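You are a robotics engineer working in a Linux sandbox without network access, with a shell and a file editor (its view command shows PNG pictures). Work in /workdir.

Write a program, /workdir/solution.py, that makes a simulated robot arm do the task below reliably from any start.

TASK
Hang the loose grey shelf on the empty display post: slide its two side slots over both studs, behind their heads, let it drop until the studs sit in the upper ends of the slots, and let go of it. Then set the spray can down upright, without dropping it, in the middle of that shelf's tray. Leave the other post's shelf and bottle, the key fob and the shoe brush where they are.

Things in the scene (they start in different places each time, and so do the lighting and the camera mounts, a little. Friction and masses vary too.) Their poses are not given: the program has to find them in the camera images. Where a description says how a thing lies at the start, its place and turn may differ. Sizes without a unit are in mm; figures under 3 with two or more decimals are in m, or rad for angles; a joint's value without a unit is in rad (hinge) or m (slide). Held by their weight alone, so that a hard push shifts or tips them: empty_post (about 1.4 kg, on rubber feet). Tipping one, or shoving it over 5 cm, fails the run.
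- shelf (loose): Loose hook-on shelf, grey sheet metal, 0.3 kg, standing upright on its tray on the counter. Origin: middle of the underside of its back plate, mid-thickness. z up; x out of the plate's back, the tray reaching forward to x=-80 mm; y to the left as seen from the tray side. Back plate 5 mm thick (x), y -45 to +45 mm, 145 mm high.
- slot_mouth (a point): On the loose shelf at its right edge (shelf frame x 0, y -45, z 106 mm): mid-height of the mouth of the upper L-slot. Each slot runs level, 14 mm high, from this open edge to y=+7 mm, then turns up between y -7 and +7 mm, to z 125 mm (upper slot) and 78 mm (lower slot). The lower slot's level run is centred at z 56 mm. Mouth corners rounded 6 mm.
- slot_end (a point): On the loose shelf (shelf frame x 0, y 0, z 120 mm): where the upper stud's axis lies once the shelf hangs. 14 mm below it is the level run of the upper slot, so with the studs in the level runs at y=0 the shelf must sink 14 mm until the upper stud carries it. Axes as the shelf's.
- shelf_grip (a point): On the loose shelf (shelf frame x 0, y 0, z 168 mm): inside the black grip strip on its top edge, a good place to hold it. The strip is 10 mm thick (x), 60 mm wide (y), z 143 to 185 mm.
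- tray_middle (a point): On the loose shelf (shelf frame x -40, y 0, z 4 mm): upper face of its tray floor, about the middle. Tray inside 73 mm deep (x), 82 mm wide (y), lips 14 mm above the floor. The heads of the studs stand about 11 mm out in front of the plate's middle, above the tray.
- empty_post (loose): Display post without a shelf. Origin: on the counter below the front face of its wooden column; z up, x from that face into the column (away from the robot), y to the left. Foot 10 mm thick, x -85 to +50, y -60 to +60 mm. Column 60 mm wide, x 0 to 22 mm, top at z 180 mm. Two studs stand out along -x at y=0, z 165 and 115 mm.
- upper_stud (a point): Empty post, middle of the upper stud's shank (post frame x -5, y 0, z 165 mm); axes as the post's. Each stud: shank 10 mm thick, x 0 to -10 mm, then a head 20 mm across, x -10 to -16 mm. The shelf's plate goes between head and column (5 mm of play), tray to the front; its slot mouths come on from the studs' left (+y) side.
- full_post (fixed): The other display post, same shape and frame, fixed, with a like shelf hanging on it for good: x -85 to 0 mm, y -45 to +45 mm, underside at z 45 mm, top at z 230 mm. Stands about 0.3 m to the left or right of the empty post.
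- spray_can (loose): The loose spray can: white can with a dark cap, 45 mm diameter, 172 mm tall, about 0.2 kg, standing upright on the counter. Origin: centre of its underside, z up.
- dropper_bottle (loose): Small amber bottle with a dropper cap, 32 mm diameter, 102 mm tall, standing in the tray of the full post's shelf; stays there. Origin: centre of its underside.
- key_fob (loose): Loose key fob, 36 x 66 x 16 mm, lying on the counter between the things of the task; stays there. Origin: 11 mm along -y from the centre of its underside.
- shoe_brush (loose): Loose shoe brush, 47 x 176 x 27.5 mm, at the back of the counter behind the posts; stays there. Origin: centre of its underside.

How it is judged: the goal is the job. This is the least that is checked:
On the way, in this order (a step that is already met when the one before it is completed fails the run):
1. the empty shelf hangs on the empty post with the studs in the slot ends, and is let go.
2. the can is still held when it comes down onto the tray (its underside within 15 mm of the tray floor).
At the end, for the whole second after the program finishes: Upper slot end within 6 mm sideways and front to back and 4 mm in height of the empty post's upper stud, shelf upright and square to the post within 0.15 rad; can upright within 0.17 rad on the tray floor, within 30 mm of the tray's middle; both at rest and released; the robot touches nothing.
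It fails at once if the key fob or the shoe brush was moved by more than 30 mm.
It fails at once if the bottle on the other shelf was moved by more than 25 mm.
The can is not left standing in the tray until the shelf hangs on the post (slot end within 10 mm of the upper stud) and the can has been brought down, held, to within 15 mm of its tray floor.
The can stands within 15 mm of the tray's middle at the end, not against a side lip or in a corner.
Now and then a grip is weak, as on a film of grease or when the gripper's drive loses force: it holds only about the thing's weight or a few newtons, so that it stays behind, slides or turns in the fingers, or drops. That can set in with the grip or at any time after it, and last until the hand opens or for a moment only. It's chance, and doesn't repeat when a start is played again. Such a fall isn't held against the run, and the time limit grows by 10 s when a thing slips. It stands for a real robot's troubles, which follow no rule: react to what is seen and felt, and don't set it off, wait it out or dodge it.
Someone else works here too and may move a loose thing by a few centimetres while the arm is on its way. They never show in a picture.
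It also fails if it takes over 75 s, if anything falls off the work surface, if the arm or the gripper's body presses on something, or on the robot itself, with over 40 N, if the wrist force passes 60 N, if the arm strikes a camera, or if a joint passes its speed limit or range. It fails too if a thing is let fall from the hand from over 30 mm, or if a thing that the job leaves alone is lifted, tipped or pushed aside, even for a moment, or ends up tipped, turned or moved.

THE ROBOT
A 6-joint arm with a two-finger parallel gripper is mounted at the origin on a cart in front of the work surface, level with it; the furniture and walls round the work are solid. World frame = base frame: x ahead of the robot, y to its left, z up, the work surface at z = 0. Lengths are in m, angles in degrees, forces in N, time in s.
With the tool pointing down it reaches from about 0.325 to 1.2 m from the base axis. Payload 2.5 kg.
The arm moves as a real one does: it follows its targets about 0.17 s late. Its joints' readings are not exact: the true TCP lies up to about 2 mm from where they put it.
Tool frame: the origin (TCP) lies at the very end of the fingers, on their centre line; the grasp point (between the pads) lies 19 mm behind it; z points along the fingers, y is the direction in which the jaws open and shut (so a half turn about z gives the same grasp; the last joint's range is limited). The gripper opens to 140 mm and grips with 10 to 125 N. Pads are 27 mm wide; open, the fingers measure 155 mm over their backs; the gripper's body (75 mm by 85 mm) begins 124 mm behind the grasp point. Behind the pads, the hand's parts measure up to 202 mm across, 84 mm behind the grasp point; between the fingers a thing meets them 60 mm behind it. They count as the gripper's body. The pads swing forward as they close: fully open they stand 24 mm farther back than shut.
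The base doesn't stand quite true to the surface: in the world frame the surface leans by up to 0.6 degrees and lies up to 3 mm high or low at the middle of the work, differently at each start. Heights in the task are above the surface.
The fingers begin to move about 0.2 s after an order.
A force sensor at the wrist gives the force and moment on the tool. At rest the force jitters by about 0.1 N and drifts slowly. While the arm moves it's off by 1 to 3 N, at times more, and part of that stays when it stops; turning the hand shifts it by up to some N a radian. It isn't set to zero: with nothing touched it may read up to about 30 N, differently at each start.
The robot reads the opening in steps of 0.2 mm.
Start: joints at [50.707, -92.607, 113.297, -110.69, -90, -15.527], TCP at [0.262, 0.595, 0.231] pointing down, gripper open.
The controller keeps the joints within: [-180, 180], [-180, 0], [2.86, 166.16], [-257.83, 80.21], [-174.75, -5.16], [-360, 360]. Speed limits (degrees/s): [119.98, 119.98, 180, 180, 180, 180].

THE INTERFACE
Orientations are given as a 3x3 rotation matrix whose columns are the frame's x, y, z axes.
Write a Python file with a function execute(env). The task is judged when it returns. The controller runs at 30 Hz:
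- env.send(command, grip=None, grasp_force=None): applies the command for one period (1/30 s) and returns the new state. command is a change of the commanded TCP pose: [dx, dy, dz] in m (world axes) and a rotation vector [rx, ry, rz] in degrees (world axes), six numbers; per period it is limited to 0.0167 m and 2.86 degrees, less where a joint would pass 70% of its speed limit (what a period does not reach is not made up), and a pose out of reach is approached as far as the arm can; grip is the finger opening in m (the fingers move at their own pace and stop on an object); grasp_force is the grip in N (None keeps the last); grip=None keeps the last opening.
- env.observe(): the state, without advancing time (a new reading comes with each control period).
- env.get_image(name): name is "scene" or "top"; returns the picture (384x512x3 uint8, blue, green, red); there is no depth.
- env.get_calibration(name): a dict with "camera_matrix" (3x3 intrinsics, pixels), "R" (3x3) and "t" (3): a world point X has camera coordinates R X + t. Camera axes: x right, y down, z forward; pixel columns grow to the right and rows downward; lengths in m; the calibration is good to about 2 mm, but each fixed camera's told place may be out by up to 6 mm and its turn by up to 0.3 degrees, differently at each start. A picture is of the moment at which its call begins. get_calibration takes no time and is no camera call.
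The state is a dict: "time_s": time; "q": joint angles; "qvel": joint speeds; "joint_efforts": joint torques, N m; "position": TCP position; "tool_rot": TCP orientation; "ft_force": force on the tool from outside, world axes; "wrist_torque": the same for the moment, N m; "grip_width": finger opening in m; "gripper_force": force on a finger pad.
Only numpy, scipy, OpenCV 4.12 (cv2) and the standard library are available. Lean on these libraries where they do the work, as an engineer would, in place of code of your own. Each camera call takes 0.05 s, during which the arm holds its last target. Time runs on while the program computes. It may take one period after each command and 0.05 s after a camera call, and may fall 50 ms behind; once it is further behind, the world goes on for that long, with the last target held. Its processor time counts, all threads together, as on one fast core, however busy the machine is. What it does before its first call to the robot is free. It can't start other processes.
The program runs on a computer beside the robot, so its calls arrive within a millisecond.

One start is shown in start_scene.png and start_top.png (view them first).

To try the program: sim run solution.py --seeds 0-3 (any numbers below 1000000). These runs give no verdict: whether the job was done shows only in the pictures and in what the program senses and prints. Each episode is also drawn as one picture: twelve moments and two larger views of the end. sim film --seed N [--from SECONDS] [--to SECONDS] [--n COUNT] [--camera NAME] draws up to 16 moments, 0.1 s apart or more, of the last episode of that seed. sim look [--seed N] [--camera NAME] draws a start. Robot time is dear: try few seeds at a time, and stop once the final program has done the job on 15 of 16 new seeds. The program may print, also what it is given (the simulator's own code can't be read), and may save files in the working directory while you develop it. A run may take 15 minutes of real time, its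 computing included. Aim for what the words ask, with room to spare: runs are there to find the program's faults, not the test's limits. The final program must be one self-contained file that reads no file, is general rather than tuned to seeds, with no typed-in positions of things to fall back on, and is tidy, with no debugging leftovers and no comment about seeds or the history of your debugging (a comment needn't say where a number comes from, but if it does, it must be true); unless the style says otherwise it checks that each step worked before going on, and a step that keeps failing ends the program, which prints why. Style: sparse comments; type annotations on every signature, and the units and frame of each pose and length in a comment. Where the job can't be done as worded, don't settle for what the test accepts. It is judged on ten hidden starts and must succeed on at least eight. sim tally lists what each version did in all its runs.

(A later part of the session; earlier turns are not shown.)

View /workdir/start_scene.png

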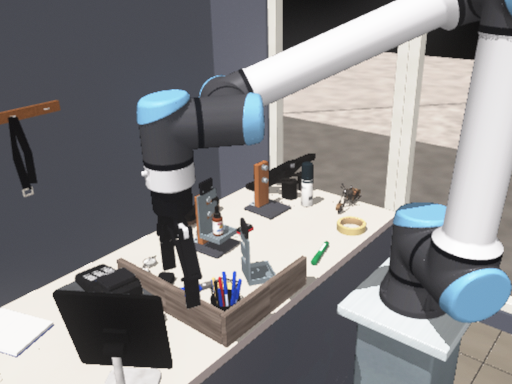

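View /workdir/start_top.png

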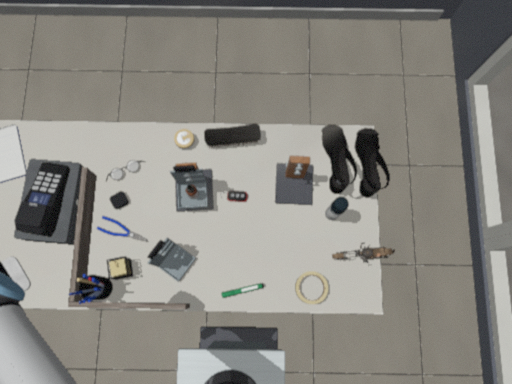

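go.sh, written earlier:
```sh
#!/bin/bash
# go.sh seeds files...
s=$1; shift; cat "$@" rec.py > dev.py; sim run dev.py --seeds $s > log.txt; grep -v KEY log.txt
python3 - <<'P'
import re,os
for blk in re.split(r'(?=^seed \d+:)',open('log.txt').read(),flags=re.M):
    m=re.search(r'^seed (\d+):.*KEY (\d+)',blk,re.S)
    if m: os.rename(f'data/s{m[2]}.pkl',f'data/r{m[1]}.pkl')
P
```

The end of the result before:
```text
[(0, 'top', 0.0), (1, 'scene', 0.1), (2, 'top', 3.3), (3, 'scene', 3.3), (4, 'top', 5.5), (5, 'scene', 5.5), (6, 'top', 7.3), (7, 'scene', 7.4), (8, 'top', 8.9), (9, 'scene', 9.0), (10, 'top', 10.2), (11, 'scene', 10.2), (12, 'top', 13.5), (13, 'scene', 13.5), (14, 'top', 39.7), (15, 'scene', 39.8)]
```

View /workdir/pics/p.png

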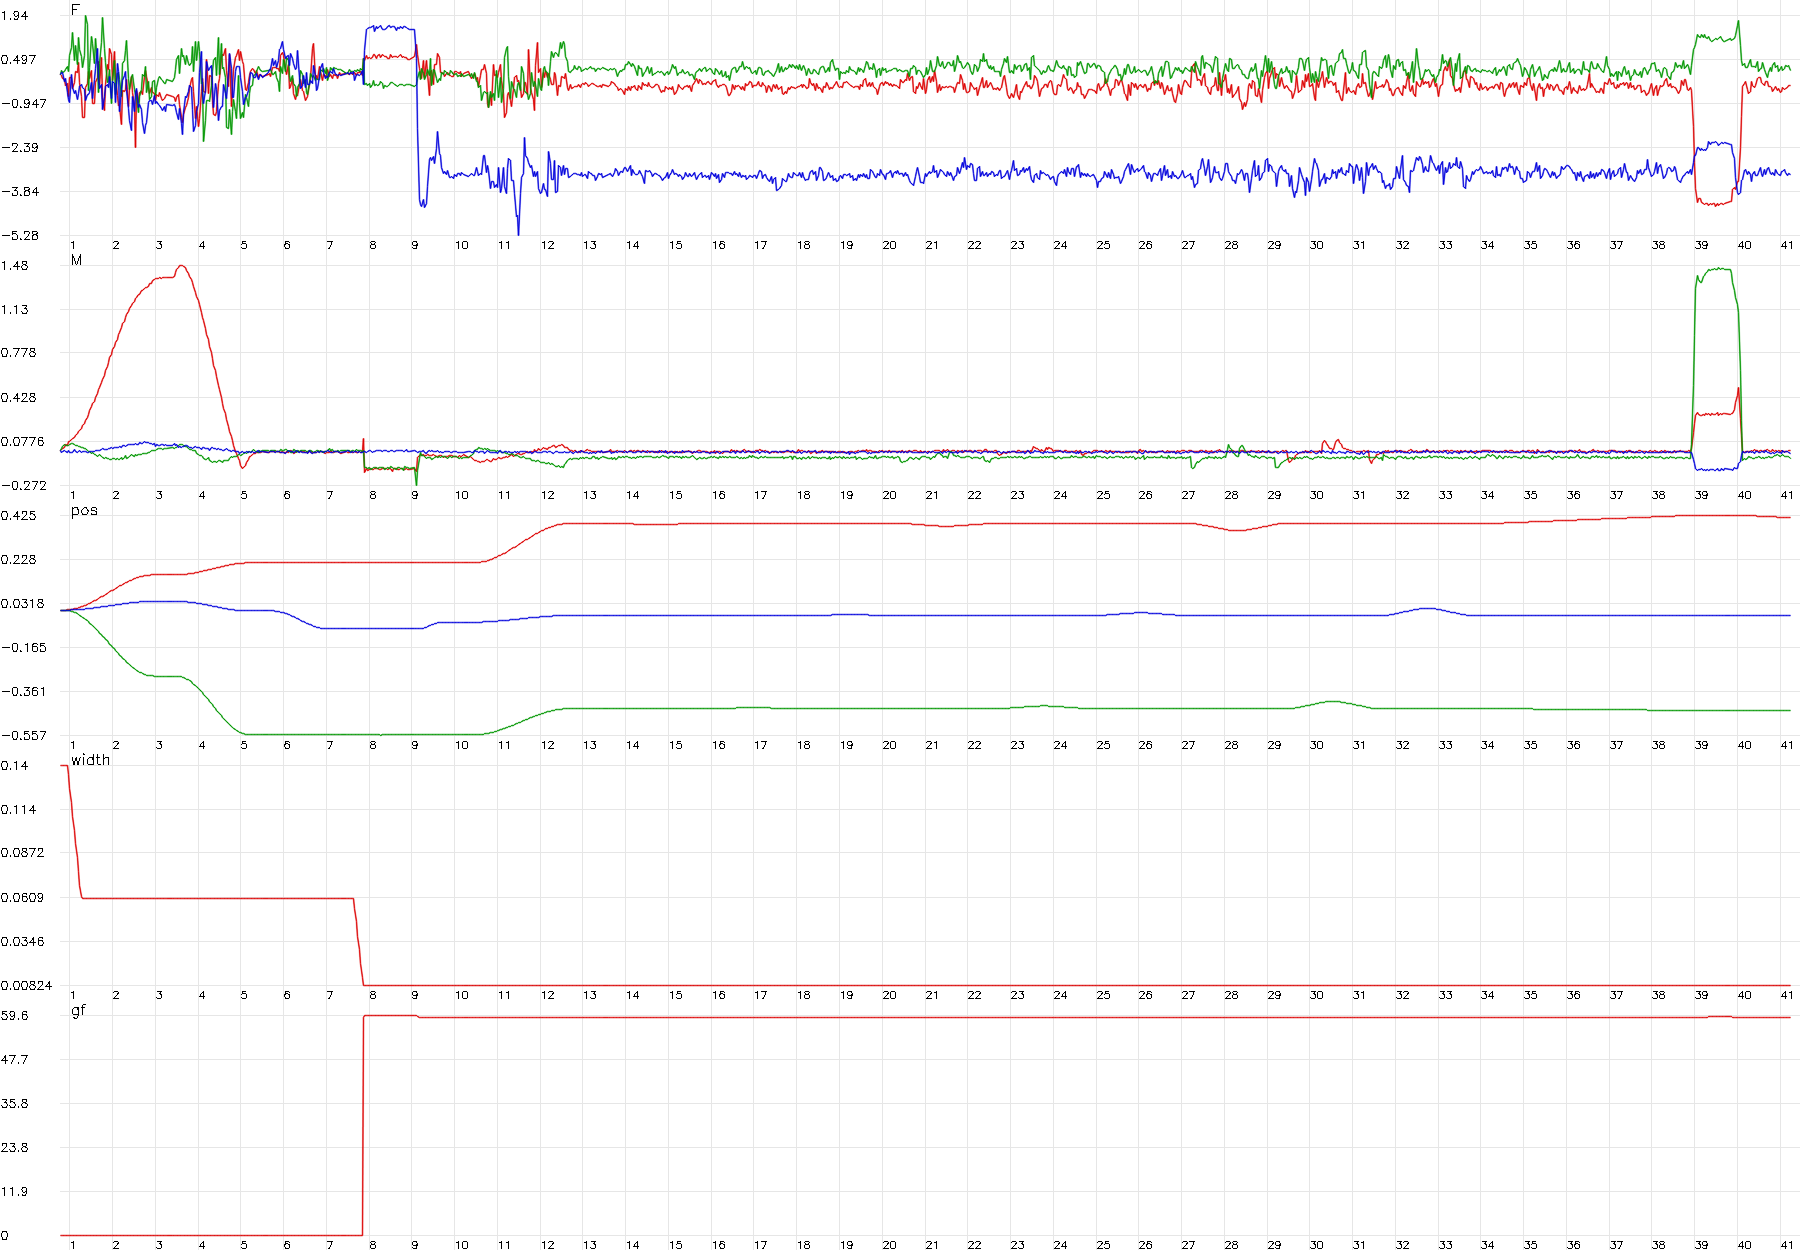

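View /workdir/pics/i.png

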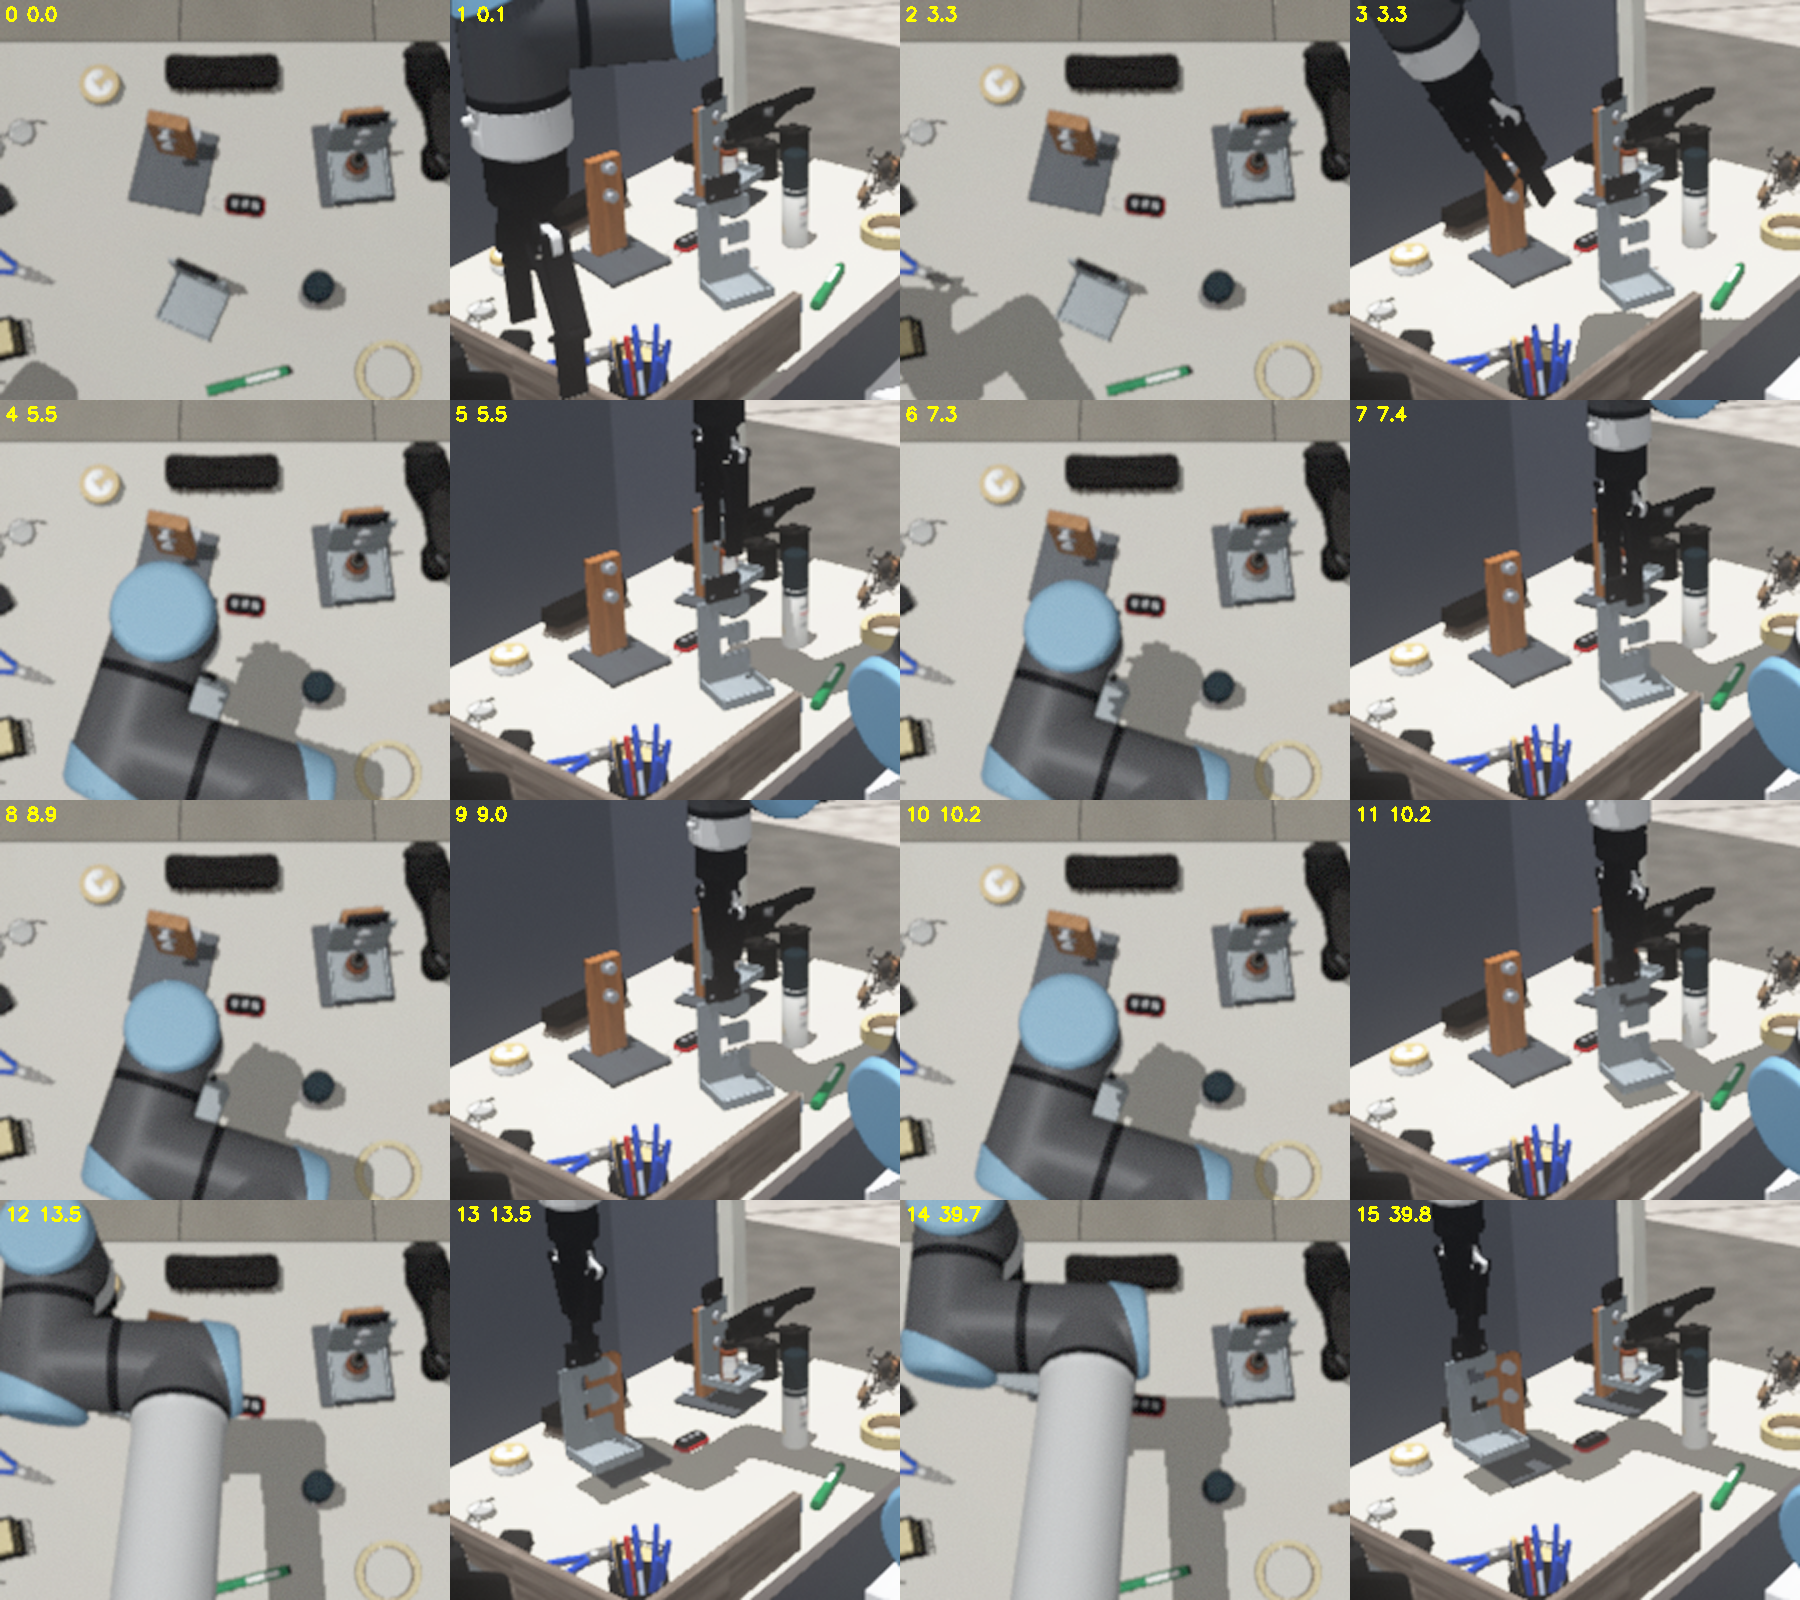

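```bash
cd /workdir; python3 - <<'E'
s=open('vis.py').read()
head=s[:s.index('def match(')]
head=head.replace("HUNG = pose((-0.005, 0, 0.045))  # hanging shelf, post frame\nFULL_POST = POST + moved(SHELF, HUNG)\n",
'''HUNG = pose((-0.005, 0, 0.045))  # hanging shelf, post frame
FULL_POST = POST + moved(SHELF, HUNG)


def hand_model(opening: float) -> Model:
    """Generous outline of the hand in the tool frame; opening in m."""
    half = opening * 500
    return [box(BLACK, (-15, 15), (half - 1, half + 12), (-75, 0)),
            box(BLACK, (-15, 15), (-half - 12, 1 - half), (-75, 0)),
            box(BLACK, (-20, 20), (-half - 40, half + 40), (-150, -70)),
            rod(BLACK, 52, (-450, -140))]
''')
open('p1.py','w').write(head)
E
cat > p2.py <<'E'
def silhouette(camera: Camera, model: Model, mask: Array) -> None:
    for part in model:
        hull = cv2.convexHull(camera.project(part.corners).round().astype(np.int32))
        cv2.fillConvexPoly(mask, hull, 1)
        cv2.polylines(mask, [hull], True, 1, 2)


@dataclass
class View:
    """A picture, the camera that took it, and the pixels in which something stands in the way."""
    picture: Picture
    camera: Camera
    hidden: Array

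    def match(self, model: Model, where: Array, reach: int) -> tuple[float, Array]:
        """Best score, 0 to 1, of the model's image shifted by up to reach pixels, and the shift (columns, rows)."""
        camera = self.camera.facing(where)
        points, normals = outline(camera, model, 2.0)
        border = camera.project(points)
        direction = np.round(np.arctan2(normals[:, 1], normals[:, 0]) * 8 / np.pi).astype(int) % 8
        (u0, v0), (u1, v1) = border.min(0), border.max(0)
        inside = np.mgrid[u0:u1:2.0, v0:v1:2.0].reshape(2, -1).T.round()
        material, _ = cast(camera, model, inside)
        inside, material = inside[material != NOTHING], material[material != NOTHING]
        share = np.bincount(material)[material] ** -0.7
        weights = np.r_[np.full(len(border), 0.55 / len(border)), 0.45 * share / share.sum()].astype(np.float32)
        layer = np.r_[WHITE + 1 + direction, material]
        size = (2 * reach + 1,) * 2
        windows = sliding_window_view(self.picture.maps(), size, axis=(1, 2))
        u, v = np.vstack([border, inside]).round().astype(int).T - reach
        valid = (u >= 0) & (v >= 0) & (u < windows.shape[2]) & (v < windows.shape[1])
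        u, v, layer, weights = u[valid], v[valid], layer[valid], weights[valid]
        if self.hidden.any():
            clear = (sliding_window_view(self.hidden, size)[v, u] == 0).astype(np.float32)
            seen = np.maximum(np.tensordot(weights, clear, 1), 0.35)
            scores = np.tensordot(weights, windows[layer, v, u] * clear, 1) / seen
        else:
            scores = np.tensordot(weights, windows[layer, v, u], 1)
        return float(scores.max()), np.array(np.unravel_index(scores.argmax(), size))[::-1] - reach

    def best_match(self, model: Model, guesses: Sequence[Array], reach: int,
                   normal: Sequence[float] = (0, 0, 1)) -> tuple[float, Array]:
        """Score and pose of the best guess; each may slide by reach pixels in the plane with this world normal."""
        matches = [self.match(model, guess, reach) for guess in guesses]
        best = int(np.argmax([score for score, _ in matches]))
        middle = apply(guesses[best], np.vstack([part.corners for part in model]).mean(0))
        eye, (ray,) = self.camera.rays([self.camera.project(middle) + matches[best][1]])
        there = eye + ray * np.dot(middle - eye, normal) / np.dot(ray, normal)
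        return matches[best][0], pose(there - middle) @ guesses[best]

    def search(self, look: Look, taken: Sequence[Array] = ()) -> tuple[float, Array]:
        """Score and pose of the best match in the work area, skipping blobs close to the taken world points."""
        density = cv2.GaussianBlur(self.picture.maps()[look.material], (0, 0), look.blur)
        rows, columns = np.nonzero((density == cv2.dilate(density, np.ones((15, 15)))) & (density > 0.2))
        eye, rays = self.camera.rays(np.c_[columns, rows][np.argsort(-density[rows, columns], kind="stable")])
        spots = eye + rays * (apply(look.rest, look.mark)[2] - eye[2]) / rays[:, 2:]
        tried, found = [], [(0.0, np.eye(4))]
        for spot in spots[((spots[:, :2] > WORK_AREA[0]) & (spots[:, :2] < WORK_AREA[1])).all(1)]:
            if (len(tried) < 8 and all(np.linalg.norm((spot - other)[:2]) > 0.07 for other in taken)
                    and all(np.linalg.norm(spot - other) > 0.015 for other in tried)):
                tried.append(spot)
                turns = [flat_pose(0, 0, np.radians(yaw)) @ look.rest for yaw in look.yaws]
                guesses = [pose((spot - apply(turn, look.mark)) * (1, 1, 0)) @ turn for turn in turns]
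                found.append(self.best_match(look.model, guesses, look.reach))
        return max(found, key=lambda item: item[0])


@dataclass
class Look:
    """How to find a thing from above: its mark is tried on blobs of one of its materials."""
    model: Model
    material: int
    blur: float  # pixels
    mark: Sequence[float]  # m, the thing's frame
    yaws: Sequence[float]  # degrees, world frame
    reach: int  # pixels
    rest: Array = field(default_factory=pose)  # its pose on the counter at zero yaw


POST_LOOK = Look(POST, WOOD, 3, (0.005, 0, 0.15), range(-35, 36, 7), 10)
FULL_POST_LOOK = Look(FULL_POST, METAL, 8, (-0.04, 0, 0.05), range(-35, 36, 7), 14)
SHELF_LOOK = Look(SHELF, METAL, 6, (-0.04, 0, 0.01), range(0, 360, 10), 9)
CAN_LOOK = Look(CAN, CAP, 3, (0, 0, 0.16), (0,), 5)
GOOD_MATCH = 0.55


# ---------------------------------------------------------------- joint estimate of cameras and things

@dataclass
class Thing:
    """A model whose pose is a function of the named parameters; the first is its own."""
    model: Model
    where: PoseFn
    keys: tuple[str, ...]


@dataclass
class Sighting:
    """Outline points of a thing (m, its own frame) and the image edges found for them (pixels)."""
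    thing: Thing
    view: View
    points: Array | None = None
    normals: Array | None = None
    targets: Array | None = None
    support: float = 0.0


class World:
    """Least-squares estimate of the camera errors, the counter's lean and the poses of things."""

    EDGE_SIGMA = 1.2  # pixels; wide, because neighbouring edge points err together

    def __init__(self, cameras: dict[str, Camera]) -> None:
        self.told = cameras
        self.values: Params = {}
        self.priors: dict[str, tuple[Array, Array]] = {}
        self.sightings: list[Sighting] = []
        self.links: list[tuple[tuple[str, ...], Callable[[Params], Array]]] = []
        for name in cameras:
            # Shift (m), turn (rad), and the pixels by which the bright counter eats into outlines.
            self.values[name] = np.array([0] * 6 + [0.35])
            self.priors[name] = (self.values[name], np.array([0.0035] * 3 + [0.003] * 3 + [0.1]))
        middle = np.r_[WORK_AREA.mean(0), 0]
        self.counter = self.add([], None, np.eye(4), (0, 0, 0.002, 0.005, 0.005, 0), middle)

    def add(self, model: Model, parent: Thing | None, nominal: Array, sigma: Sequence[float],
            pivot: Sequence[float] = (0, 0, 0)) -> Thing:
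        """A thing near a nominal pose in the parent's (or the world) frame.

        Sigma is the spread of its shift and turn along its own axes, about a pivot in its own frame.
        """
        key = str(len(self.values))
        self.values[key] = np.zeros(6)
        self.priors[key] = (np.zeros(6), np.array(sigma, float))
        before, after = nominal @ pose(pivot), inv(pose(pivot))

        def where(values: Params) -> Array:
            local = before @ pose(values[key][:3], values[key][3:]) @ after
            return parent.where(values) @ local if parent else local

        return Thing(model, where, (key, *(parent.keys if parent else ())))

    def add_standing(self, model: Model, guess: Array) -> Thing:
        nominal = flat_pose(guess[0, 3], guess[1, 3], yaw_of(guess))
        return self.add(model, self.counter, nominal, (0.05, 0.05, 0, 0, 0, 0 if model is CAN else 0.5))

    def at(self, thing: Thing) -> Array:
        return thing.where(self.values)

    def camera(self, name: str, values: Params | None = None) -> Camera:
        error = (values or self.values)[name]
        return Camera(self.told[name].matrix, pose(error[:3], error[3:6]) @ self.told[name].frame)

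    def measure(self, sighting: Sighting, reach: float, shift: Sequence[float] = (0, 0)) -> None:
        picture = sighting.view.picture
        camera = self.camera(picture.name).facing(self.at(sighting.thing))
        points, normals = outline(camera, sighting.thing.model, 1.5)
        pixels = camera.project(points) + shift - normals * self.values[picture.name][6]
        offsets, found = picture.edges(pixels, normals, reach)
        clear = ndimage.map_coordinates(sighting.view.hidden, pixels.T[::-1], order=0, cval=1) == 0
        found &= clear
        sighting.points, sighting.normals = points[found], normals[found]
        sighting.targets = ((pixels * normals).sum(1) + offsets)[found]
        sighting.support = float(np.sum(found & (abs(offsets) < 0.7)) / max(clear.sum(), 30))

    def misfit(self, sighting: Sighting, values: Params) -> Array:
        name = sighting.view.picture.name
        pixels = self.camera(name, values).facing(sighting.thing.where(values)).project(sighting.points)
        error = (pixels * sighting.normals).sum(1) - values[name][6] - sighting.targets
        return error / (1 + (error / 0.6) ** 2) ** 0.35 / self.EDGE_SIGMA

    def solve(self, sightings: Sequence[Sighting], keys: Sequence[str]) -> None:
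        """Adjust the named parameters to the sightings and the links."""
        terms = self.links + [((s.view.picture.name, *s.thing.keys), partial(self.misfit, s)) for s in sightings]
        terms = [(used, term) for used, term in terms if set(used) & set(keys)]
        splits = np.cumsum([len(self.values[key]) for key in keys])[:-1]
        mean, sigma = (np.concatenate([self.priors[key][k] for key in keys]) for k in (0, 1))
        owner = np.repeat(keys, [len(self.values[key]) for key in keys])[sigma > 0]
        spread = np.diag(sigma)[:, sigma > 0]

        def unpack(scaled: Array) -> Params:
            return {**self.values, **dict(zip(keys, np.split(mean + spread @ scaled, splits)))}

        def residuals(scaled: Array) -> Array:
            values = unpack(scaled)
            return np.concatenate([scaled] + [term(values) for _, term in terms])

        def jacobian(scaled: Array) -> Array:
            blocks = [np.eye(len(scaled))]
            values, nudged = unpack(scaled), [unpack(scaled + 1e-5 * step) for step in blocks[0]]
            for used, term in terms:
                base = term(values)
                blocks.append(np.zeros((len(base), len(scaled))))
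                for column in np.flatnonzero(np.isin(owner, used)):
                    blocks[-1][:, column] = (term(nudged[column]) - base) / 1e-5
            return np.vstack(blocks)

        start = (np.concatenate([self.values[key] for key in keys]) - mean)[sigma > 0] / sigma[sigma > 0]
        self.values = unpack(least_squares(residuals, start, jacobian, method="lm", max_nfev=4).x)

    def solve_all(self) -> None:
        used = {key for s in self.sightings for key in (s.view.picture.name, *s.thing.keys)}
        self.solve(self.sightings, sorted(used.union(*(keys for keys, _ in self.links))))

    def fit(self, thing: Thing, view: View) -> Sighting:
        """Fit only the thing's own pose to the view."""
        sighting = Sighting(thing, view)
        for reach in (2.5, 2.0, 1.25):
            self.measure(sighting, reach)
            self.solve([sighting], thing.keys[:1])
        return sighting

    def absorb(self, sightings: Sequence[Sighting]) -> None:
        """Take measured sightings into the joint estimate."""
        self.sightings += sightings
        self.solve_all()
        for sighting in sightings:
            self.measure(sighting, 1.25)
        self.solve_all()


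# ---------------------------------------------------------------- the arm

class Setback(Exception):
    """A step did not work, and is worth another try."""


class Slip(Setback):
    """The thing in the hand has moved in the fingers or is gone."""


class Arm:
    RATE = 30  # Hz
    GRIP_FORCE = 60.0
    LEVER = 0.33  # m, from the wrist sensor down to where a held thing makes contact

    def __init__(self, env: Any) -> None:
        self.env = env
        self.state = env.observe()
        self.target = self.tcp()  # commanded TCP pose
        self.held_width: float | None = None
        self.recent = deque([self.wrench()], maxlen=6)
        self.zero = self.wrench()

    def tcp(self) -> Array:
        out = pose(self.state["position"])
        out[:3, :3] = self.state["tool_rot"]
        return out

    def wrench(self) -> Array:
        return np.r_[self.state["ft_force"], self.state["wrist_torque"]]

    def tare(self) -> None:
        self.zero = np.mean(self.recent, axis=0)

    def push(self, periods: int = 1) -> Array:
        """Force on the upright hand since the last tare, world axes; level parts come from the quieter moments."""
        change = np.mean(list(self.recent)[-periods:], axis=0) - self.zero
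        return np.array([-change[4] / self.LEVER, change[3] / self.LEVER, change[2]])

    def step(self, target: Array, grip: float | None = None) -> None:
        shift, turn = target[:3, 3] - self.target[:3, 3], rotvec_of(target @ inv(self.target))
        self.state = self.env.send(np.r_[shift, np.degrees(turn)], grip=grip, grasp_force=self.GRIP_FORCE)
        self.target = target
        self.recent.append(self.wrench())
        if self.held_width and (self.state["grip_width"] < self.held_width - 0.004
                                or self.state["gripper_force"] < self.GRIP_FORCE / 3):
            self.held_width = None
            raise Slip("the grip gave way")

    def wait(self, seconds: float, grip: float | None = None) -> None:
        for _ in range(round(seconds * self.RATE)):
            self.step(self.target, grip)

    def settle(self) -> None:
        self.wait(0.4)

    def follow(self, path: Callable[[float], Array], speed: float, grip: float | None = None,
               limit: float = 15.0) -> None:
        """Run smoothly along TCP poses path(0..1), at most at speed (m/s); a force over the limit stops it."""
        marks = [path(u) for u in np.linspace(0, 1, 13)]
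        paces = [max(np.linalg.norm(b[:3, 3] - a[:3, 3]) / speed, np.linalg.norm(rotvec_of(b @ inv(a))) / 1.35)
                 for a, b in zip(marks, marks[1:])]
        clock = np.r_[0, np.cumsum(np.array(paces) + 1e-6)]
        cruise, easing = int(clock[-1] * self.RATE) + 1, np.hanning(14 if speed > 0.1 else 9)
        progress = np.cumsum(np.convolve(np.ones(cruise), easing[1:-1]))
        start = np.mean(self.recent, axis=0)[:3]
        for u in np.interp(progress / progress[-1] * clock[-1], clock, np.linspace(0, 1, 13)):
            self.step(path(u), grip)
            if np.linalg.norm(np.mean(list(self.recent)[-2:], axis=0)[:3] - start) > limit:
                self.step_back()
                raise Setback("the hand met something on its way")

    def step_back(self) -> None:
        """Draw the target back to just behind where the arm is."""
        here = self.tcp()
        lead = self.target[:3, 3] - here[:3, 3]
        path = line(self.target, pose(-0.003 * lead / (np.linalg.norm(lead) + 1e-9)) @ here)
        for u in np.linspace(0.2, 1, 5):
            self.step(path(u))
        self.settle()

    def move(self, goal: Array, speed: float = 0.35, grip: float | None = None, limit: float = 15.0) -> None:
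        self.follow(line(self.target, goal), speed, grip, limit)

    def shift(self, offset: Array | Sequence[float], speed: float = 0.1) -> None:
        self.move(pose(offset) @ self.target, speed)

    def feel(self, offset: Array, speed: float, touched: Callable[[], bool], rebound: float = 0.0) -> Array | None:
        """Creep by a world offset. On a touch, stop rebound short of it and give the TCP pose it came at."""
        start, length = self.target, np.linalg.norm(offset)
        for u in np.linspace(0, 1, int(length / speed * self.RATE) + 2)[1:].tolist() + [1.0] * 6:
            self.step(pose(offset * u) @ start)
            if touched():
                here = self.tcp()
                gone = np.dot(here[:3, 3] - start[:3, 3], offset) / length
                self.step(pose(offset * (gone - rebound) / length) @ start)
                return here
        return None

    def close(self, least: float, most: float) -> None:
        """Grip, expecting a width between least and most (m)."""
        self.wait(0.4, grip=0.0)
        for _ in range(self.RATE):
            before = self.state["grip_width"]
            self.wait(0.1)
            if abs(self.state["grip_width"] - before) < 0.0003:
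                break
        if not least < self.state["grip_width"] < most:
            raise Setback(f"the fingers closed to {self.state['grip_width'] * 1000:.0f} mm")
        self.held_width = self.state["grip_width"]

    def open(self, width: float) -> None:
        self.held_width = None
        self.wait(0.55, grip=width)

    def handier(self, goal: Array) -> Array:
        """The goal or its half-turned twin, whichever is nearer and keeps the last joint mid-range."""
        def cost(option: Array) -> float:
            turn = np.degrees(wrap(yaw_of(option) - yaw_of(self.target)))
            return abs(turn) + 10 * max(0.0, abs(self.state["q"][5] - turn) - 110)

        return min(goal, goal @ pose(rotvec=(0, 0, np.pi)), key=cost)


def line(start: Array, goal: Array) -> Callable[[float], Array]:
    turn = rotvec_of(inv(start) @ goal)
    return lambda u: pose((goal[:3, 3] - start[:3, 3]) * u) @ start @ pose(rotvec=turn * u)


def route(start: Array, goal: Array, size: Array, obstacles: Array) -> tuple[float, Callable[[float], Array]]:
    """The clearance and path of a curve between two upright poses that keeps a footprint off obstacles.

    The footprint is a rectangle of half sizes (x, y) centred on the pose; obstacles are world points (x, y).
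    """
    a, b, turn = start[:2, 3], goal[:2, 3], wrap(yaw_of(goal) - yaw_of(start))
    bends = (a + b) / 2 + np.mgrid[-0.21:0.22:0.035, -0.21:0.22:0.035].reshape(2, -1).T
    u = np.linspace(0, 1, 21)[:, None]
    curves = (1 - u) ** 2 * a + 2 * u * (1 - u) * bends[:, None] + u ** 2 * b
    lengths = np.linalg.norm(np.diff(curves, axis=1), axis=2).sum(1)
    away = (obstacles @ (1, 1j) - (curves @ (1, 1j))[..., None]).astype(np.complex64)
    options = []
    for timing in (0, -1, 1):
        local = away * np.exp(-1j * (yaw_of(start) + turn * (u + timing * u * (1 - u)))).astype(np.complex64)
        gaps = np.maximum(abs(local.real) - size[0], abs(local.imag) - size[1]).min(2)
        costs = lengths + 0.02 * abs(timing) + 300 * (np.maximum(0.035 - gaps, 0) ** 2).sum(1) + (gaps.min(1) < 0.008)
        best = costs.argmin()
        options.append((costs[best], float(gaps[best, 1:-1].min()), timing, bends[best]))
    _, clearance, timing, bend = min(options, key=lambda option: option[0])

    def path(s: float) -> Array:
        out = line(start, goal)(s + timing * s * (1 - s))
        out[:2, 3] = (1 - s) ** 2 * a + 2 * s * (1 - s) * bend + s ** 2 * b
        out[2, 3] = start[2, 3] + (goal[2, 3] - start[2, 3]) * s ** 3
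        return out

    return clearance, path


def ground_plan(model: Model, where: Array) -> Array:
    """World points (x, y) round the parts of a thing that stand higher than a carried thing's underside."""
    points = []
    for part in model:
        corners = apply(where, part.corners)
        if corners[:, 2].max() > 0.02:
            hull = corners[ConvexHull(corners[:, :2]).vertices, :2]
            points += [np.linspace(p, q, int(np.linalg.norm(q - p) / 0.03) + 1, endpoint=False)
                       for p, q in zip(hull, np.roll(hull, -1, axis=0))]
    points = np.vstack(points)
    return points[np.unique((points / 0.008).round(), axis=0, return_index=True)[1]]


E
cat > p3.py <<'E'
# ---------------------------------------------------------------- the job

JAWS_ALONG_X = np.array([[0, 1, 0, 0], [1, 0, 0, 0], [0, 0, -1, 0], [0, 0, 0, 1.0]])  # tool pointing down
SHELF_GRASP = pose((0, 0, 0.147)) @ JAWS_ALONG_X  # TCP, shelf frame
CAN_GRASP = flat_pose(0, 0, np.pi / 2, 0.120) @ JAWS_ALONG_X  # TCP, can frame
PARK = pose((0.33, 0.45, 0.42)) @ JAWS_ALONG_X  # TCP, world frame: out of both cameras' way
STRIP = (0, 0, 0.166)  # between the pads, shelf frame
TRAY_SPOT = (-0.041, 0, 0.004)  # the can's place, shelf frame
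SLIDE_HEIGHT = 0.059  # shelf's underside with the studs in the level runs, post frame
BESIDE = 0.064  # shelf's y with its edge beside the stud heads and before the column, post frame
CARRY_HEIGHT = 0.028  # underside of a carried thing, above the counter
TRAVEL_HEIGHT = 0.265  # TCP or carried underside, above everything on the counter
TRIES = 4


class Job:
    def __init__(self, env: Any) -> None:
        self.env = env
        self.arm = Arm(env)
        cameras = {}
        for name in ("top", "scene"):
            told = env.get_calibration(name)
            frame = pose(told["t"])
            frame[:3, :3] = told["R"]
            cameras[name] = Camera(np.array(told["camera_matrix"]), frame)
        self.world = World(cameras)
        self.things: dict[str, Thing] = {}
        self.grasp = np.eye(4)  # nominal pose of the held thing, tool frame

    def at(self, name: str) -> Array:
        return self.world.at(self.things[name])

    # ------------------------------------------------------------ seeing

    def picture(self, camera: str = "scene") -> Picture:
        return Picture(camera, self.env.get_image(camera), self.world.camera(camera))

    def view(self, picture: Picture, name: str | None = None) -> View:
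        """The picture, with the hand and whatever stands before the named thing masked."""
        camera = self.world.camera(picture.name)
        hidden = np.zeros(picture.colour.shape[:2], np.uint8)
        if picture.name == "scene":
            silhouette(camera.facing(self.arm.tcp()), hand_model(self.arm.state["grip_width"]), hidden)
            eye = inv(camera.frame)[:2, 3]
            distance = {key: np.linalg.norm(self.at(key)[:2, 3] - eye) for key in self.things}
            for key, thing in self.things.items():
                if name and distance[key] < distance[name]:
                    silhouette(camera.facing(self.at(key)), thing.model, hidden)
        return View(picture, camera, hidden)

    def survey(self) -> None:
        """Find everything from above, then tie the two cameras together."""
        world, top, scene = self.world, self.view(self.picture("top")), self.picture()
        sightings, taken = [], []
        for name, look in (("post", POST_LOOK), ("full post", FULL_POST_LOOK),
                           ("shelf", SHELF_LOOK), ("can", CAN_LOOK)):
            score, found = top.search(look, taken)
            dbg(name, score, found[:2, 3], np.degrees(yaw_of(found)))
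            if score < GOOD_MATCH:
                raise Failure(f"the {name} is not to be seen")
            self.things[name] = world.add_standing(look.model, found)
            sightings.append(world.fit(self.things[name], top))
            if "post" in name:
                taken.append(apply(found, (-0.02, 0, 0)))
        views = {name: self.view(scene, name) for name in self.things}
        matches = {name: views[name].match(self.things[name].model, self.at(name), 8) for name in views}
        dbg(matches)
        for name, (score, shift) in matches.items():
            if score > GOOD_MATCH:
                sightings.append(Sighting(self.things[name], views[name]))
                world.measure(sightings[-1], 2.5, shift)
        world.absorb(sightings)

    def recheck(self, picture: Picture, name: str) -> bool:
        """Follow a standing thing in the scene picture; true if it has moved."""
        world, thing, view = self.world, self.things[name], self.view(picture, name)
        before = self.at(name)
        yaws = (0,) if thing.model is CAN else np.radians((0, -8, 8, -16, 16, -24, 24, -32, 32))
        score, found = view.best_match(thing.model, [before @ flat_pose(0, 0, yaw) for yaw in yaws], 20)
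        score_here, _ = view.match(thing.model, before, 1)
        dbg('recheck', name, score, score_here)
        if score < score_here + 0.06 and score_here > 0.45:
            return False
        if score < GOOD_MATCH:
            raise Setback(f"the {name} is not where it was")
        self.things[name] = world.add_standing(thing.model, found)
        sighting = world.fit(self.things[name], view)
        world.sightings.append(sighting)
        print(f"the {name} has moved by {np.linalg.norm((self.at(name) - before)[:2, 3]) * 1000:.0f} mm")
        dbg(sighting.support, np.degrees(yaw_of(self.at(name)) - yaw_of(before)))
        return True

    def track_held_shelf(self, picture: Picture, first: bool = False) -> None:
        """Estimate how the shelf sits in the fingers; as the arm knows where those are, this refines the cameras."""
        world, last, tcp = self.world, self.things["shelf"], self.arm.tcp()
        held = world.add(SHELF, None, tcp @ self.grasp, (0.0005, 0.01, 0.01, 0.1, 0.004, 0.004), STRIP)
        key, last_key = held.keys[0], last.keys[0]
        if first:
            def change(values: Params) -> Array:
                step = inv(last.where(values)) @ held.where(values)
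                return np.r_[step[1:3, 3], step[2, 1]] / (0.001, 0.0004, 0.003)
            world.values[key][1:3] = (inv(tcp @ self.grasp) @ world.at(last))[1:3, 3]
        else:
            def change(values: Params) -> Array:
                step = (values[key] - values[last_key]) / ([0.0005] * 3 + [0.002] * 3)
                return step / (1 + step ** 2 / 4) ** 0.35
            world.values[key] = world.values[last_key].copy()
        self.things["shelf"] = held
        view, expected = self.view(picture, "shelf"), world.at(held)
        rolls = np.radians((0, -3, 3, -7, 7, -12, 12, -20, 20))
        matches = [view.match(SHELF, expected @ pose(STRIP, (roll, 0, 0)) @ inv(pose(STRIP)), 12) for roll in rolls]
        score, shift = view.match(SHELF, expected, 4 if first else 3)
        dbg('held', score, shift, [round(m[0], 2) for m in matches])
        if score < 0.45 or max(other for other, _ in matches) > score + 0.06:
            raise Slip("the shelf has moved in the fingers")
        sighting = Sighting(held, view)
        world.measure(sighting, 2.5, shift)
        world.links.append(((*held.keys, *last.keys), change))
        world.absorb([sighting])
        dbg('   ', sighting.support, world.values[key] * 1000, self.at('post')[:3, 3] * 1000)
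        if not first and (abs(world.values[key] - world.values[last_key])[2:4] > (0.004, 0.025)).any():
            raise Slip("the shelf has moved in the fingers")

    def in_hand(self, name: str) -> Array:
        """TCP pose in the held thing's frame."""
        offset = self.world.values[self.things[name].keys[0]] if name == "shelf" else np.zeros(6)
        return inv(self.grasp @ pose(STRIP) @ pose(offset[:3], offset[3:]) @ inv(pose(STRIP)))

    # ------------------------------------------------------------ moving

    def travel(self, goal: Array, opening: float) -> None:
        """Take the empty hand over everything to a TCP pose."""
        arm, start = self.arm, self.arm.target
        if start[2, 3] < TRAVEL_HEIGHT - 0.04:
            arm.shift((0, 0, TRAVEL_HEIGHT - 0.02 - start[2, 3]), 0.25)
        straight = line(arm.target, goal)
        ends = arm.target[2, 3], goal[2, 3]

        def path(u: float) -> Array:
            out = straight(u)
            out[2, 3] += max(0.0, TRAVEL_HEIGHT - min(ends)) * min(1.0, 5 * u, 5 * (1 - u))
            return out

        arm.follow(path, 0.4, opening)

    def reach_for(self, name: str, grasp: Callable[[], Array], opening: float, depth: float) -> None:
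        """Bring the open fingers down by depth (m) to the TCP pose grasp(), following the thing if it is moved."""
        arm = self.arm
        above = pose((0, 0, depth))
        self.travel(above @ arm.handier(grasp()), opening)
        for _ in range(TRIES):
            arm.wait(0.25)
            if not self.recheck(self.picture(), name):
                arm.move(arm.handier(grasp()), 0.1, limit=6.0)
                arm.settle()
                if not self.recheck(self.picture(), name):
                    return
                arm.shift((0, 0, depth), 0.2)
            arm.move(above @ arm.handier(grasp()), 0.2)
        raise Setback(f"the {name} keeps moving")

    def lift(self, name: str, weight: float) -> None:
        arm = self.arm
        arm.shift((0, 0, CARRY_HEIGHT))
        arm.settle()
        dbg('weight', arm.push(6), arm.state['grip_width'])
        if -arm.push(6)[2] < weight / 2:
            raise Slip(f"the {name} stayed behind")

    def carry(self, name: str, goal: Array, centre: Sequence[float], size: Sequence[float],
              short: float = 0.0) -> None:
        """Carry the held thing low round the others to a pose, or to short (m) before it.

        Its footprint has a centre and half sizes in its own frame.
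        """
        arm, to_tcp = self.arm, inv(pose(centre)) @ self.in_hand(name)
        start, end = arm.target @ inv(to_tcp), goal @ pose(centre)
        obstacles = np.vstack([ground_plan(thing.model, self.at(key))
                               for key, thing in self.things.items() if key != name])
        clearance, path = route(start, end, np.array(size), obstacles)
        dbg('route', clearance)
        if clearance < 0.006:
            print(f"no low way for the {name}; going over the top")
            for stop in (start, end):
                arm.move(pose((0, 0, TRAVEL_HEIGHT - stop[2, 3])) @ stop @ to_tcp, 0.25)
            arm.move(end @ to_tcp, 0.15, limit=6.0)
        else:
            until = max([0.0] + [u for u in np.linspace(0, 1, 41)
                                 if np.linalg.norm((path(u) - end)[:2, 3]) >= short - 1e-6])
            arm.follow(lambda u: path(u * until) @ to_tcp, 0.2, limit=8.0)
        arm.settle()

    # ------------------------------------------------------------ the shelf

    def pick_shelf(self) -> None:
        arm = self.arm
        self.reach_for("shelf", lambda: self.at("shelf") @ SHELF_GRASP, 0.05, 0.065)
        arm.tare()
        self.grasp = inv(arm.target) @ self.at("shelf")
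        arm.close(0.006, 0.013)
        self.track_held_shelf(self.picture(), first=True)
        self.lift("shelf", 2.9)

    def shelf_on_post(self, tcp: Array | None = None) -> Array:
        """Position of the held shelf in the post frame."""
        return (inv(self.at("post")) @ (self.arm.tcp() if tcp is None else tcp) @ inv(self.in_hand("shelf")))[:3, 3]

    def put_shelf_at(self, position: Sequence[float], speed: float = 0.05) -> None:
        """Position in the post frame."""
        self.arm.move(self.at("post") @ pose(position) @ self.in_hand("shelf"), speed, limit=6.0)

    def bring_shelf(self) -> None:
        """Carry the shelf to just before the column's left edge."""
        for short in (0.07, 0.0, 0.0, 0.0):
            goal = self.at("post") @ pose((-0.028, BESIDE + 0.004, SLIDE_HEIGHT))
            self.carry("shelf", goal, (-0.039, 0, 0), (0.042, 0.045), short)
            picture = self.picture()
            self.track_held_shelf(picture)
            if not self.recheck(picture, "post") and not short:
                return
        raise Setback("the post keeps moving")

    def touch_column(self) -> None:
        arm, post, axes = self.arm, self.things["post"], self.at("post")[:3, :3]
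        self.put_shelf_at((-0.011, BESIDE, SLIDE_HEIGHT))
        arm.settle()
        arm.tare()
        touch = arm.feel(axes @ (0.018, 0, 0), 0.01, lambda: arm.push() @ axes[:, 0] < -0.8, rebound=0.0025)
        if touch is None:
            raise Setback("the shelf did not meet the column")
        dbg('touch', self.shelf_on_post(touch) * 1000)
        if self.shelf_on_post(touch)[0] < -0.010:
            raise Setback("the shelf met something before the column")
        arm.settle()
        held = self.things["shelf"]
        since = touch @ inv(arm.tcp() @ self.grasp @ inv(self.grasp))
        picture = self.picture()
        self.track_held_shelf(picture)
        held = self.things["shelf"]

        def gap(values: Params) -> Array:
            return apply(inv(post.where(values)) @ since @ held.where(values), (0.0025, -0.04, 0.09))[:1] / 0.0004

        self.world.links.append(((*held.keys, *post.keys), gap))
        self.world.solve_all()
        dbg('after', self.shelf_on_post(touch) * 1000)

    def slide_on(self) -> None:
        """Slide the slots over the studs until these meet the far wall, giving way where they rub."""
        arm, axes = self.arm, self.at("post")[:3, :3]
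        self.put_shelf_at((-0.005, BESIDE - 0.002, SLIDE_HEIGHT))
        arm.wait(0.3)
        arm.tare()

        def blocked() -> bool:
            return bool((abs(arm.push(2) @ axes) > (2.0, 1.2, 2.5)).any())

        for _ in range(8):
            touch = None
            if self.shelf_on_post()[1] > 0.008:
                touch = arm.feel(axes @ (0, 0.005 - self.shelf_on_post(arm.target)[1], 0), 0.025, blocked, 0.002)
            if touch is None:
                touch = arm.feel(axes @ (0, -0.009 - self.shelf_on_post(arm.target)[1], 0), 0.009, blocked, 0.0022)
            if touch is None:
                raise Setback("the studs did not meet the ends of the level runs")
            force = arm.push() @ axes
            dbg('slide', self.shelf_on_post(touch) * 1000, force)
            if self.shelf_on_post(touch)[1] < 0.004 and force[1] > 0.8:
                arm.wait(0.2)
                return
            give = force * (1, 0, 1)
            arm.shift(axes @ (0.0012 * give / (np.linalg.norm(give) + 1e-9)), 0.02)
            arm.wait(0.2)
        raise Setback("the shelf jams on the studs")

    def sink(self) -> None:
        arm, start = self.arm, self.arm.target[2, 3]
        touch = arm.feel(self.at("post")[:3, 2] * -0.021, 0.011, lambda: arm.push(2)[2] > 2.0)
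        dbg('sink', touch is not None and (start - touch[2, 3], self.shelf_on_post(touch) * 1000))
        if touch is None or start - touch[2, 3] < 0.009:
            raise Setback("the studs did not take the shelf at the slots' upper ends")
        arm.wait(0.2)
        dbg(arm.push(2))

    def hang_shelf(self) -> None:
        self.pick_shelf()
        self.bring_shelf()
        self.touch_column()
        self.slide_on()
        self.sink()
        self.arm.open(0.045)
        self.arm.shift((0, 0, 0.06), 0.2)
        self.arm.wait(0.2)
        self.confirm_hung()

    def confirm_hung(self) -> None:
        world, post = self.world, self.things["post"]
        shelf = world.add(SHELF, post, HUNG, (0.001, 0.01, 0.01, 0.02, 0.02, 0.02), (0, 0, 0.12))
        view = self.view(self.picture())
        score, shift = view.match(SHELF, world.at(shelf), 6)
        sighting = world.fit(shelf, view)
        dbg('hung', score, shift, sighting.support, world.values[shelf.keys[0]] * 1000)
        if score < 0.45 or abs(shift).max() > 1 or (abs(world.values[shelf.keys[0]][1:3]) > (0.006, 0.004)).any():
            raise Setback("the shelf is not seen hanging in its place")
        del self.things["shelf"]
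        self.things["post"] = Thing(FULL_POST, post.where, post.keys)

    # ------------------------------------------------------------ the can

    def can_pose(self) -> Array:
        """The can's pose, turned like the post so that the fingers pass beside the shelf's plate."""
        where = self.at("can")
        return where @ flat_pose(0, 0, yaw_of(self.at("post")) - yaw_of(where))

    def hold_can_in_mind(self) -> None:
        self.things["can"] = self.world.add(CAN, None, self.arm.tcp() @ self.grasp, (0.004, 0.001, 0.004, 0, 0, 0))

    def place_can(self) -> None:
        arm = self.arm
        self.reach_for("can", lambda: self.can_pose() @ CAN_GRASP, 0.085, 0.075)
        arm.tare()
        self.grasp = inv(arm.target) @ self.can_pose()
        arm.close(0.036, 0.05)
        self.lift("can", 2.0)
        for short in (0.04, 0.0, 0.0, 0.0):
            self.carry("can", self.at("post") @ pose((-0.13, 0, 0.075)), (0, 0, 0), (0.023, 0.023), short)
            picture = self.picture()
            self.hold_can_in_mind()
            view = self.view(picture, "can")
            dbg('can held', view.match(CAN, self.at("can"), 8))
            if not self.recheck(picture, "post") and not short:
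                break
        spot = self.at("post") @ HUNG @ pose(TRAY_SPOT, (0, -0.02, 0))
        arm.move(pose((0, 0, 0.026)) @ spot @ self.in_hand("can"), 0.1, limit=6.0)
        arm.move(pose((0, 0, 0.007)) @ spot @ self.in_hand("can"), 0.04, limit=6.0)
        arm.settle()
        arm.tare()
        touch = arm.feel(np.array((0, 0, -0.016)), 0.009, lambda: arm.push(2)[2] > 1.5)
        if touch is None:
            raise Setback("the can did not meet the tray")
        dbg('down', (inv(spot) @ touch @ self.grasp)[:3, 3] * 1000)
        arm.wait(0.2)
        dbg(arm.push(2))
        arm.open(0.08)
        arm.shift((0, 0, 0.09), 0.2)
        arm.wait(0.2)
        can = self.world.add(CAN, self.things["post"], HUNG @ pose(TRAY_SPOT), (0.01, 0.01, 0.001, 0.03, 0.03, 0))
        view = self.view(self.picture())
        dbg('end', view.match(CAN, self.world.at(can), 8), self.world.fit(can, view).support, self.world.values[can.keys[0]] * 1000)

    def run(self) -> None:
        self.survey()
        self.hang_shelf()
        self.place_can()


def dbg(*a):
    np.set_printoptions(precision=2, suppress=True, linewidth=200)
    print(f"[{JOB.arm.state['time_s']:.1f}]", *[round(float(x), 3) if isinstance(x, (float, np.floating)) else x for x in a])


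def execute(env: Any) -> None:
    global JOB
    JOB = Job(env)
    try:
        JOB.run()
    except Setback as e:
        print('SETBACK', e)
        JOB.arm.held_width = None
        for _ in range(3):
            JOB.arm.wait(.5); JOB.picture()
E
sed -i 's/^from dataclasses import dataclass/from collections import deque\nfrom dataclasses import dataclass, field/' p1.py
./go.sh 0-1 p1.py p2.py p3.py
```

```text
seed 0: ran (33.17 s, 1.0 s of it while the program computed)
  peaks (forces smoothed over 0.04 s; joint_speed as a share of its limit): {'wrist_N': 6.38, 'joint_speed': 0.43}
  printed:
    [0.0] post 0.77 [0.68 0.08] -14.0
    [0.0] full post 0.727 [ 0.68 -0.19] 7.0
    [0.0] shelf 0.784 [0.48 0.04] -20.0
    [0.0] can 0.86 [ 0.46 -0.13] 0.0
    [0.0] {'post': (0.7860310077667236, array([3, 1])), 'full post': (0.7149211764335632, array([3, 2])), 'shelf': (0.8199732899665833, array([3, 2])), 'can': (0.7107372283935547, array([4, 1]))}
    [2.7] recheck shelf 0.775 0.775
    [4.0] recheck shelf 0.774 0.774
    [4.6] held 0.757 [0 0] [0.76, 0.71, 0.72, 0.62, 0.65, 0.52, 0.57, 0.44, 0.49]
    [4.6]     0.845 [ 0.01 -0.2  -0.12  0.04 -0.26 -0.18] [673.36  83.58   0.81]
    [5.7] weight [ 0.14 -0.09 -3.19] 0.008
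    [5.7] route 0.027
    [7.2] held 0.75 [0 0] [0.75, 0.69, 0.7, 0.6, 0.64, 0.52, 0.55, 0.41, 0.5]
    [7.2]     0.805 [ 0.    0.04 -0.04  0.23 -0.15 -0.14] [673.43  83.69   0.88]
    [7.2] recheck post 0.833 0.833
    [7.2] route 0.022
    [8.8] held 0.731 [0 1] [0.73, 0.67, 0.69, 0.61, 0.6, 0.56, 0.56, 0.5, 0.52]
    [8.8]     0.81 [-0.04  0.6  -3.6   1.52 -0.19 -0.3 ] [673.83  83.95   1.04]
    [8.8] recheck post 0.765 0.765
    [11.0] touch [-2.73 63.96 58.65]
    [11.4] held 0.739 [0 0] [0.74, 0.69, 0.7, 0.62, 0.61, 0.55, 0.57, 0.5, 0.54]
    [11.4]     0.904 [-0.05  0.67 -4.09  1.76 -0.19 -0.34] [673.89  83.99   1.17]
    [11.4] after [-2.57 63.94 57.95]
    [15.8] slide [-5.34 -2.7  58.67] [ 0.21  3.56 -0.3 ]
    [17.4] sink (np.float64(0.013573890386966853), array([-5.18, -0.49, 45.43]))
    [17.6] [-0.52  0.08  4.83]
    [19.0] hung 0.746 [0 0] 0.819 [-0.04  0.05  0.05  4.9  -6.75 -0.12]
    [20.9] recheck can 0.693 0.693
    [22.3] recheck can 0.761 0.761
    [23.8] weight [-0.01 -0.   -2.24] 0.043
    [23.8] route 0.03
    [25.7] can held (0.7956706881523132, array([ 0, -1]))
    [25.7] recheck post 0.776 0.776
    [25.7] route 0.026
    [26.8] can held (0.8178436160087585, array([ 0, -1]))
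    [26.8] recheck post 0.789 0.789
    [30.1] down [-0.15  0.04 -0.52]
    [30.2] [-0.35  0.39  1.94]
    [31.8] end (0.6854614615440369, array([1, 0])) 0.808 [ -4.02   1.15  -0.08   4.34 -14.69   0.  ]
seed 1: ran (33.87 s, 0.93 s of it while the program computed)
  peaks (forces smoothed over 0.04 s; joint_speed as a share of its limit): {'wrist_N': 5.91, 'joint_speed': 0.46}
  printed:
    [0.0] post 0.772 [ 0.64 -0.18] 14.0
    [0.0] full post 0.741 [0.65 0.17] 0.0
    [0.0] shelf 0.795 [0.44 0.17] 180.0
    [0.0] can 0.834 [ 0.49 -0.15] 0.0
    [0.0] {'post': (0.7477678656578064, array([-1,  0])), 'full post': (0.40085941553115845, array([0, 0])), 'shelf': (0.7817323803901672, array([-1,  0])), 'can': (0.6878440380096436, array([-1,  5]))}
    [2.3] recheck shelf 0.79 0.79
    [3.6] recheck shelf 0.796 0.796
    [4.2] held 0.778 [1 0] [0.78, 0.76, 0.78, 0.7, 0.73, 0.62, 0.62, 0.51, 0.53]
    [4.2]     0.93 [ 0.03  0.49 -0.21 -0.51 -0.89 -0.43] [ 645.77 -175.74   -0.61]
    [5.2] weight [-0.21  0.08 -3.62] 0.008
    [5.2] route 0.021
    [7.9] held 0.724 [0 1] [0.72, 0.73, 0.72, 0.7, 0.72, 0.7, 0.73, 0.66, 0.69]
    [7.9]     0.874 [-0.01  4.81 -0.71  0.53 -0.94  0.3 ] [ 645.94 -180.38   -0.49]
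    [7.9] recheck post 0.717 0.717
    [7.9] route 0.018
    [9.8] held 0.646 [-1  1] [0.65, 0.67, 0.64, 0.6, 0.6, 0.57, 0.6, 0.58, 0.51]
    [9.8]     0.56 [ 0.03  5.79 -0.76  0.72 -0.44 -0.12] [ 645.89 -181.28   -0.47]
    [9.8] recheck post 0.678 0.678
    [12.1] touch [-1.27 64.25 58.63]
    [12.5] held 0.625 [0 0] [0.62, 0.65, 0.64, 0.59, 0.59, 0.55, 0.58, 0.53, 0.51]
    [12.5]     0.812 [-0.    5.78 -0.84  0.01 -0.13 -0.23] [ 645.97 -181.26   -0.52]
    [12.5] after [-2.47 65.07 59.06]
    [17.3] slide [-5.3  -6.24 58.57] [0.05 3.96 0.07]
    [19.0] sink (np.float64(0.014378333833767992), array([-5.17, -4.01, 44.62]))
    [19.2] [-0.37  0.56  5.34]
    [20.7] hung 0.726 [0 0] 0.768 [ 0.06 -0.01 -0.12 -5.67 -7.82 -6.14]
    [22.5] recheck can 0.677 0.677
    [23.9] recheck can 0.767 0.767
    [25.4] weight [-0.02  0.02 -1.98] 0.043
    [25.4] route 0.026
    [26.3] can held (0.8264840245246887, array([0, 0]))
    [26.3] recheck post 0.779 0.779
    [26.3] route 0.026
    [27.5] can held (0.7942118644714355, array([0, 0]))
    [27.5] recheck post 0.781 0.781
    [30.8] down [-0.12  0.1  -1.16]
    [30.9] [-0.18 -0.34  1.57]
    [32.5] end (0.7136294841766357, array([1, 0])) 0.708 [ -1.93   2.65  -0.14  -7.04 -24.25   0.  ]
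seed 0 drawn, picture: /workdir/pics/film_13_0.png
seed 1 drawn, picture: /workdir/pics/film_13_1.png
2 run
```

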